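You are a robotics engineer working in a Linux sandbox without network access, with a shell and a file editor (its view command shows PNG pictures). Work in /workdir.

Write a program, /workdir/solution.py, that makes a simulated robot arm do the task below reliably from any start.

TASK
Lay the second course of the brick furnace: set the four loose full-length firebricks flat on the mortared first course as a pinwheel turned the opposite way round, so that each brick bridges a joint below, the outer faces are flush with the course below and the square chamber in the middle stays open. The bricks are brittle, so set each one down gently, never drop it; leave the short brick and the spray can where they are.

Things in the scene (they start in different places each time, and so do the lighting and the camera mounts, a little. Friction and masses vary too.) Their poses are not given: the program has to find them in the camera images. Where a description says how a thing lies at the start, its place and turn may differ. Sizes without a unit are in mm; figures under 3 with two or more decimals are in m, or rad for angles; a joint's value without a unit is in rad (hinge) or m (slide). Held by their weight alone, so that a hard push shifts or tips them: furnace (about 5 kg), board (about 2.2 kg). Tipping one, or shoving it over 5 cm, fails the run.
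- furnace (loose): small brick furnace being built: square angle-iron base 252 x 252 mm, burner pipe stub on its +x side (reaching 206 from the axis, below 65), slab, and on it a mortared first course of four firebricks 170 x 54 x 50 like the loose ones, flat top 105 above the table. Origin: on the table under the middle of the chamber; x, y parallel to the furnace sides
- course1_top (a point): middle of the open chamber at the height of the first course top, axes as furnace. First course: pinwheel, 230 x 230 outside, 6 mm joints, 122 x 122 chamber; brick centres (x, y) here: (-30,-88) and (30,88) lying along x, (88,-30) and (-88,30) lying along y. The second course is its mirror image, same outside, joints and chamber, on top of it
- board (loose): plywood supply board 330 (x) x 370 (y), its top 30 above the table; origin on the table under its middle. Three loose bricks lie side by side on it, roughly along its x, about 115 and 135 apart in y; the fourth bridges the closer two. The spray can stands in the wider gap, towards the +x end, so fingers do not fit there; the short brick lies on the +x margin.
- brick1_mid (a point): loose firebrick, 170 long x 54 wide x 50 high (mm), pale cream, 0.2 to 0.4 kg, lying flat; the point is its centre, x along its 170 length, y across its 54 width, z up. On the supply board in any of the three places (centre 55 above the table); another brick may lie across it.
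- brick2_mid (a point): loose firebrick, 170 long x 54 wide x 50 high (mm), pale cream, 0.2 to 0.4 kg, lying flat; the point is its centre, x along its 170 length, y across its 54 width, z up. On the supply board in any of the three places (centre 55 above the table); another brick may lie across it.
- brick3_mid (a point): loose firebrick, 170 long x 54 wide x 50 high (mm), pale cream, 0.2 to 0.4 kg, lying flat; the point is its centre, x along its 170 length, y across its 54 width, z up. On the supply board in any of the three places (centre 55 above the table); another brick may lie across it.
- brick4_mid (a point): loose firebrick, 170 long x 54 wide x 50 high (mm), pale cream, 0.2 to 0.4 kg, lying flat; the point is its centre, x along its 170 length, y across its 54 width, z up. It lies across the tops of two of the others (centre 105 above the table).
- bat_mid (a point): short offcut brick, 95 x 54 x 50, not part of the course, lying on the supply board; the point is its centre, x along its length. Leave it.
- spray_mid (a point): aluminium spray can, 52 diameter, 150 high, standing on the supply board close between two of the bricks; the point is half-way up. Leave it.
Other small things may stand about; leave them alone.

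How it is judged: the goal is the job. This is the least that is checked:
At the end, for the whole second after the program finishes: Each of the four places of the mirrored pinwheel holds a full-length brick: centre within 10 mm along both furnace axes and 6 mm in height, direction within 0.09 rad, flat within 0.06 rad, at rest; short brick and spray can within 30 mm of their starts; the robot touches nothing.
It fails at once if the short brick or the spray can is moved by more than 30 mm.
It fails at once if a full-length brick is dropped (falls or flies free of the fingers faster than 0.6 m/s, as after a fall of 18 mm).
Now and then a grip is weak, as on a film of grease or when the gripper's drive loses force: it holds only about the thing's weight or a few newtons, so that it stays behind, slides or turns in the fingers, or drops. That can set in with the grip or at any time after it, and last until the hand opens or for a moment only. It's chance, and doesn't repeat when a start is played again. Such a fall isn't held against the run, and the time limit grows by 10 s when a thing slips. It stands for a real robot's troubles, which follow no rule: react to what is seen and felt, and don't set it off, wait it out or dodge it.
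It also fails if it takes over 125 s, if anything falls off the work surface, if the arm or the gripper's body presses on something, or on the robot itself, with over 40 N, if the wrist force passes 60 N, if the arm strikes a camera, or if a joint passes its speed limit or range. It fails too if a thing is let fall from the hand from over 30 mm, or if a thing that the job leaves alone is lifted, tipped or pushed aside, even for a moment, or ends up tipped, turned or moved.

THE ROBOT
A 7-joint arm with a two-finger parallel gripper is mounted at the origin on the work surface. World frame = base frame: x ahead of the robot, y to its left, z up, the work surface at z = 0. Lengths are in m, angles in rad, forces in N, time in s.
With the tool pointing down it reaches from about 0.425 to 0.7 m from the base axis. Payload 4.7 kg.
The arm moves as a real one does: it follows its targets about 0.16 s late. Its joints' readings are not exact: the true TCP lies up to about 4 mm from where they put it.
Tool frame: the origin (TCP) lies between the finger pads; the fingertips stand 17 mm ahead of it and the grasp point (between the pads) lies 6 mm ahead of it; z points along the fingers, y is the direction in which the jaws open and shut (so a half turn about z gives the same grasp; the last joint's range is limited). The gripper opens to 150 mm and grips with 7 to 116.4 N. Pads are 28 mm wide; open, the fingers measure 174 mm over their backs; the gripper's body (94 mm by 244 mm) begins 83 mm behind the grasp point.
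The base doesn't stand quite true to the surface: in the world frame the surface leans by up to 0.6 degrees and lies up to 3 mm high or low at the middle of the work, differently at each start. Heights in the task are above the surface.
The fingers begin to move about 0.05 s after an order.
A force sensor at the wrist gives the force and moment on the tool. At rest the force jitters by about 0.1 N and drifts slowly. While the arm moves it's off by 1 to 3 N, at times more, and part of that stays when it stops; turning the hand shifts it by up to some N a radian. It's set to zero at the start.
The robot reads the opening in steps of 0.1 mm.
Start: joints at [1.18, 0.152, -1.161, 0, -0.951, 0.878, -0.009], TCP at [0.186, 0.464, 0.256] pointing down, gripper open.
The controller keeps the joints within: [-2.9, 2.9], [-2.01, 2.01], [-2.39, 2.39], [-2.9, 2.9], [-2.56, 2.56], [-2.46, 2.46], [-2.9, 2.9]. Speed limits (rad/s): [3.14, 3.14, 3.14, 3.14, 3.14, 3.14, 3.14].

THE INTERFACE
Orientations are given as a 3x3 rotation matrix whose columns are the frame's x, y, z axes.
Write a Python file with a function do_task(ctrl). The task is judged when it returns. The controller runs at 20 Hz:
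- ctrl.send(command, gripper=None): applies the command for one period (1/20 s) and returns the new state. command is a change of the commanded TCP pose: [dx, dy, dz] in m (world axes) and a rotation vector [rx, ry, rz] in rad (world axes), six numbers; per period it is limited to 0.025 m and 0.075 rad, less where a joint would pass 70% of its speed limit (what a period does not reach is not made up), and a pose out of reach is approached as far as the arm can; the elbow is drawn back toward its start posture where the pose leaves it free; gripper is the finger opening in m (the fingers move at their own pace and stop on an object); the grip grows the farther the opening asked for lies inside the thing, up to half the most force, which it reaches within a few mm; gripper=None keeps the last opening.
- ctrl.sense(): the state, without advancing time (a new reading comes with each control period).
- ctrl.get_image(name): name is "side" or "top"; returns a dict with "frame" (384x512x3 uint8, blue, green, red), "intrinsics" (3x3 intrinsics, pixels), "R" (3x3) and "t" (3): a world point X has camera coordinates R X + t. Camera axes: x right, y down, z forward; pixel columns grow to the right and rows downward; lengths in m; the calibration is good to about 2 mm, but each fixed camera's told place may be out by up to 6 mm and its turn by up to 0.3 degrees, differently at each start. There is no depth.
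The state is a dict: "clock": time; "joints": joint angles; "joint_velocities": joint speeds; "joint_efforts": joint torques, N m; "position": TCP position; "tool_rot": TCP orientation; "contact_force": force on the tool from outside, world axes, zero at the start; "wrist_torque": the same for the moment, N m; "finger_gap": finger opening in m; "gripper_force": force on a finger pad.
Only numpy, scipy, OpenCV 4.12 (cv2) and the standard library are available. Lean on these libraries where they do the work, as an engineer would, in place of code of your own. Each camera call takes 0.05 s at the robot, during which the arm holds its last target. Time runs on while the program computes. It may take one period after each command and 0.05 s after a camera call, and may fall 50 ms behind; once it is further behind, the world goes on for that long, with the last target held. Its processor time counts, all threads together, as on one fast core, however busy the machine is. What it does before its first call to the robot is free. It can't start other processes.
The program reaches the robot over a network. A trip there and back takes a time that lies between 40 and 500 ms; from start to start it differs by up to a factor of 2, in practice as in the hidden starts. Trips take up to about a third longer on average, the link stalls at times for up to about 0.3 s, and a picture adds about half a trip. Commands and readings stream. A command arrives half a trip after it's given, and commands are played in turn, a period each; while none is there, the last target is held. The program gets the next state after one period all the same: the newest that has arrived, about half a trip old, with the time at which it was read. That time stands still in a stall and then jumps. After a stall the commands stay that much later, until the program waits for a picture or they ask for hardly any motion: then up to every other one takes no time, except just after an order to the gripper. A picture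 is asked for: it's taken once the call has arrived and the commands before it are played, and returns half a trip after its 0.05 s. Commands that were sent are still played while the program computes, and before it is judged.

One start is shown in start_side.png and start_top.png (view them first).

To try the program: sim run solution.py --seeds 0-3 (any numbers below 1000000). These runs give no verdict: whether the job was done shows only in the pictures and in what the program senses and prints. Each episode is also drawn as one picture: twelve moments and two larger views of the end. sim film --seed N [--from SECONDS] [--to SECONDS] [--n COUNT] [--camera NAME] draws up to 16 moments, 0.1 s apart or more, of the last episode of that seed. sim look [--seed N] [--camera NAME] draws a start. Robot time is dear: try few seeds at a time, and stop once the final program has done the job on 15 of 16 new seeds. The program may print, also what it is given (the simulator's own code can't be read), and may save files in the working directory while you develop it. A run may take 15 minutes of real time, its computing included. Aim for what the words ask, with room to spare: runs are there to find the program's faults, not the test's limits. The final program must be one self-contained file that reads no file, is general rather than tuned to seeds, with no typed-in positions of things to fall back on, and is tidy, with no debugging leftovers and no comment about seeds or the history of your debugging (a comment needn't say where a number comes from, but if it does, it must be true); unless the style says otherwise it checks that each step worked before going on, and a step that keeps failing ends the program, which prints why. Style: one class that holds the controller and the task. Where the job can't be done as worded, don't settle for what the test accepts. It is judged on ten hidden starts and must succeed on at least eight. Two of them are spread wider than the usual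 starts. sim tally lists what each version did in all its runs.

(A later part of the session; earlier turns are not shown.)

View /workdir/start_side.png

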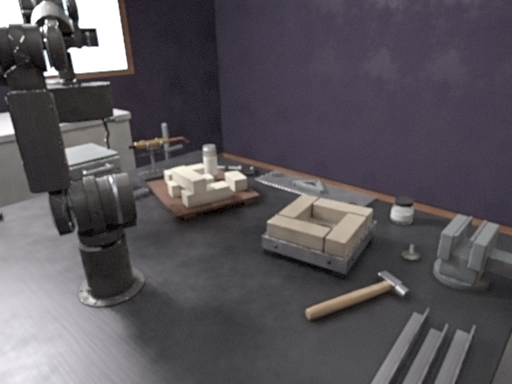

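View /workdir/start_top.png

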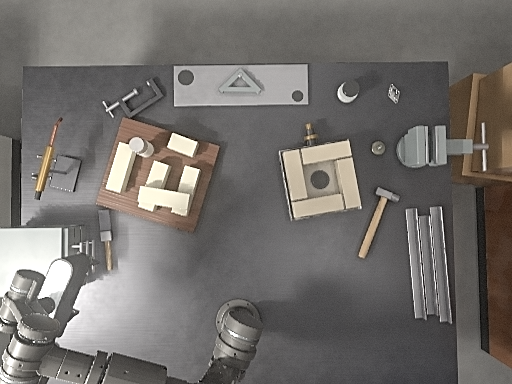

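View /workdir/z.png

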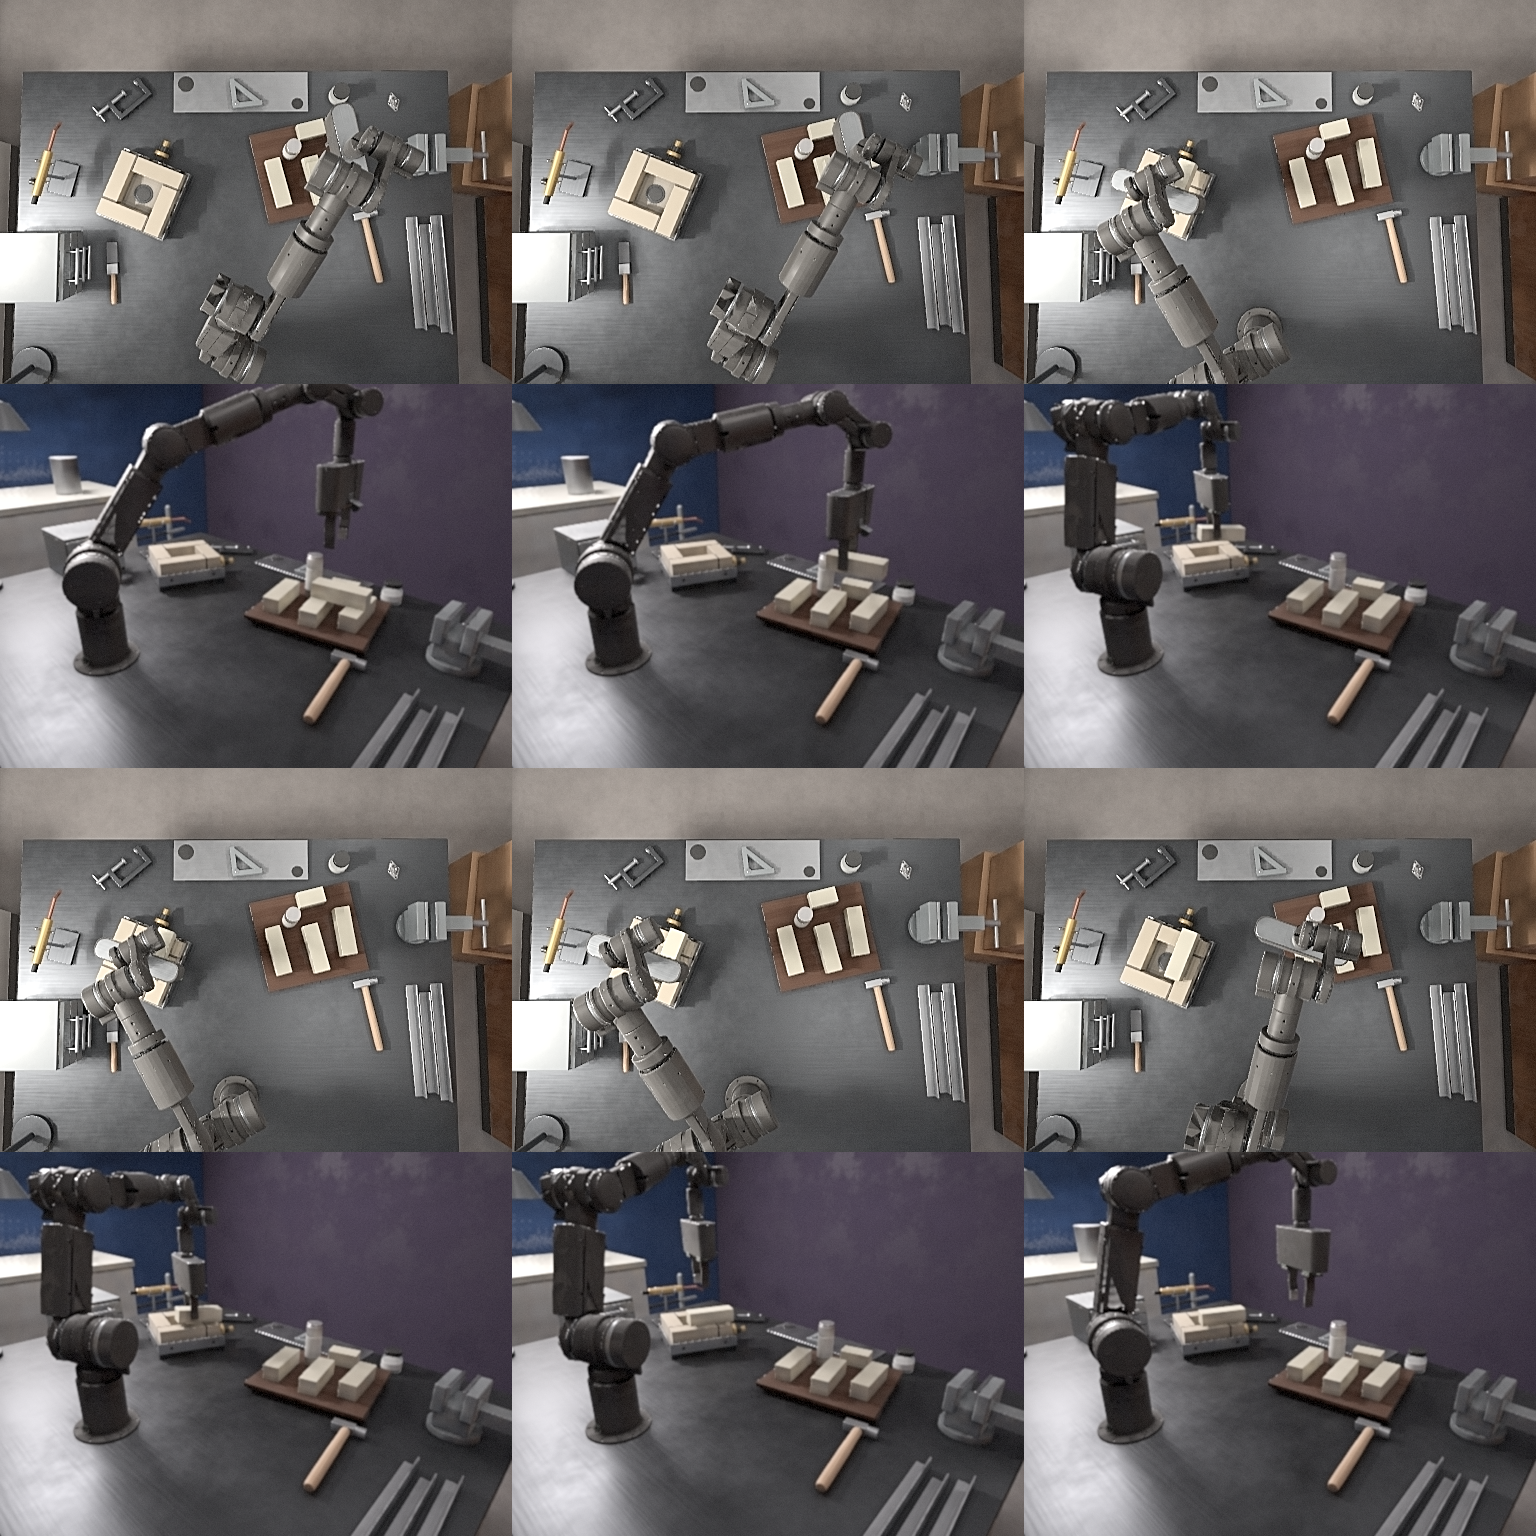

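```bash
cd /workdir; cat > k.py <<'E'
import pickle,numpy as np,cv2
from scipy.optimize import least_squares
np.set_printoptions(precision=3,suppress=True,linewidth=200)
log,ims=pickle.load(open('probe.pkl','rb'))
Q=np.array([l[4]['joints'] for l in log]);P=np.array([l[4]['position'] for l in log])
r=P[:,0]*np.cos(Q[:,0])+P[:,1]*np.sin(Q[:,0]); lat=-P[:,0]*np.sin(Q[:,0])+P[:,1]*np.cos(Q[:,0])
ph=np.cumsum(np.c_[Q[:,1],-Q[:,2],-Q[:,4],Q[:,5]],1)
A=np.c_[np.ones(len(Q)),np.exp(1j*ph)]
c=np.linalg.lstsq(A,P[:,2]+1j*r,rcond=None)[0];print(c,np.abs(A@c-P[:,2]-1j*r).max(),lat.min(),lat.max())
for l in log:
    s=l[4]
    if 17.6<s['clock']<18: print(s['clock'],s['gripper_force'],s['finger_gap'],s['contact_force'],s['wrist_torque'])
print(log[-1][4]['tool_rot'],log[-1][4]['joints'])
o=[cv2.resize(ims[i][1]['frame'][y:y+150,x:x+150],None,fx=4,fy=4,interpolation=cv2.INTER_CUBIC) for i,x,y in((1,270,50),(2,270,60),(3,120,50),(4,120,60),(5,120,50),(6,210,40))]
cv2.imwrite('z.png',(255*(np.vstack([np.hstack(o[:3]),np.hstack(o[3:])])/255)**.7).astype(np.uint8))
E
python3 k.py
```

View /workdir/z.png

```text
[0.241-0.001j 0.342-0.j    0.372+0.j    0.115-0.j    0.345-0.001j] 0.00018091718633843356 -0.005575175626771761 0.0065715774031015195
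17.625 58.117327094078064 0.053833 [ 2.174 -2.345 -3.035] [0.025 0.039 0.07 ]
17.6667 58.117716908454895 0.053833 [ 1.936 -2.924 -2.692] [0.006 0.036 0.042]
17.7083 58.11710715293884 0.053833 [ 1.877 -3.133 -2.718] [-0.009  0.046  0.056]
17.775 36.58531308174133 0.053833 [ 2.148 -2.847 -2.506] [-0.025 -0.003  0.04 ]
17.825 58.289435505867004 0.053732 [ 3.715 -2.818 -2.683] [0.178 0.259 0.032]
17.875 58.200135827064514 0.053732 [ 1.89  -2.453 -3.065] [0.03  0.084 0.044]
17.9167 58.19965839385986 0.053732 [ 2.174 -2.73  -2.689] [-0.006  0.041  0.035]
17.9583 58.19978713989258 0.053732 [ 1.922 -2.864 -2.519] [-0.017  0.067  0.033]
[[-0.944  0.33   0.009]
 [ 0.33   0.944 -0.008]
 [-0.011 -0.005 -1.   ]] [-0.236  0.245 -1.021 -0.006 -0.916  0.949  0.098]
```

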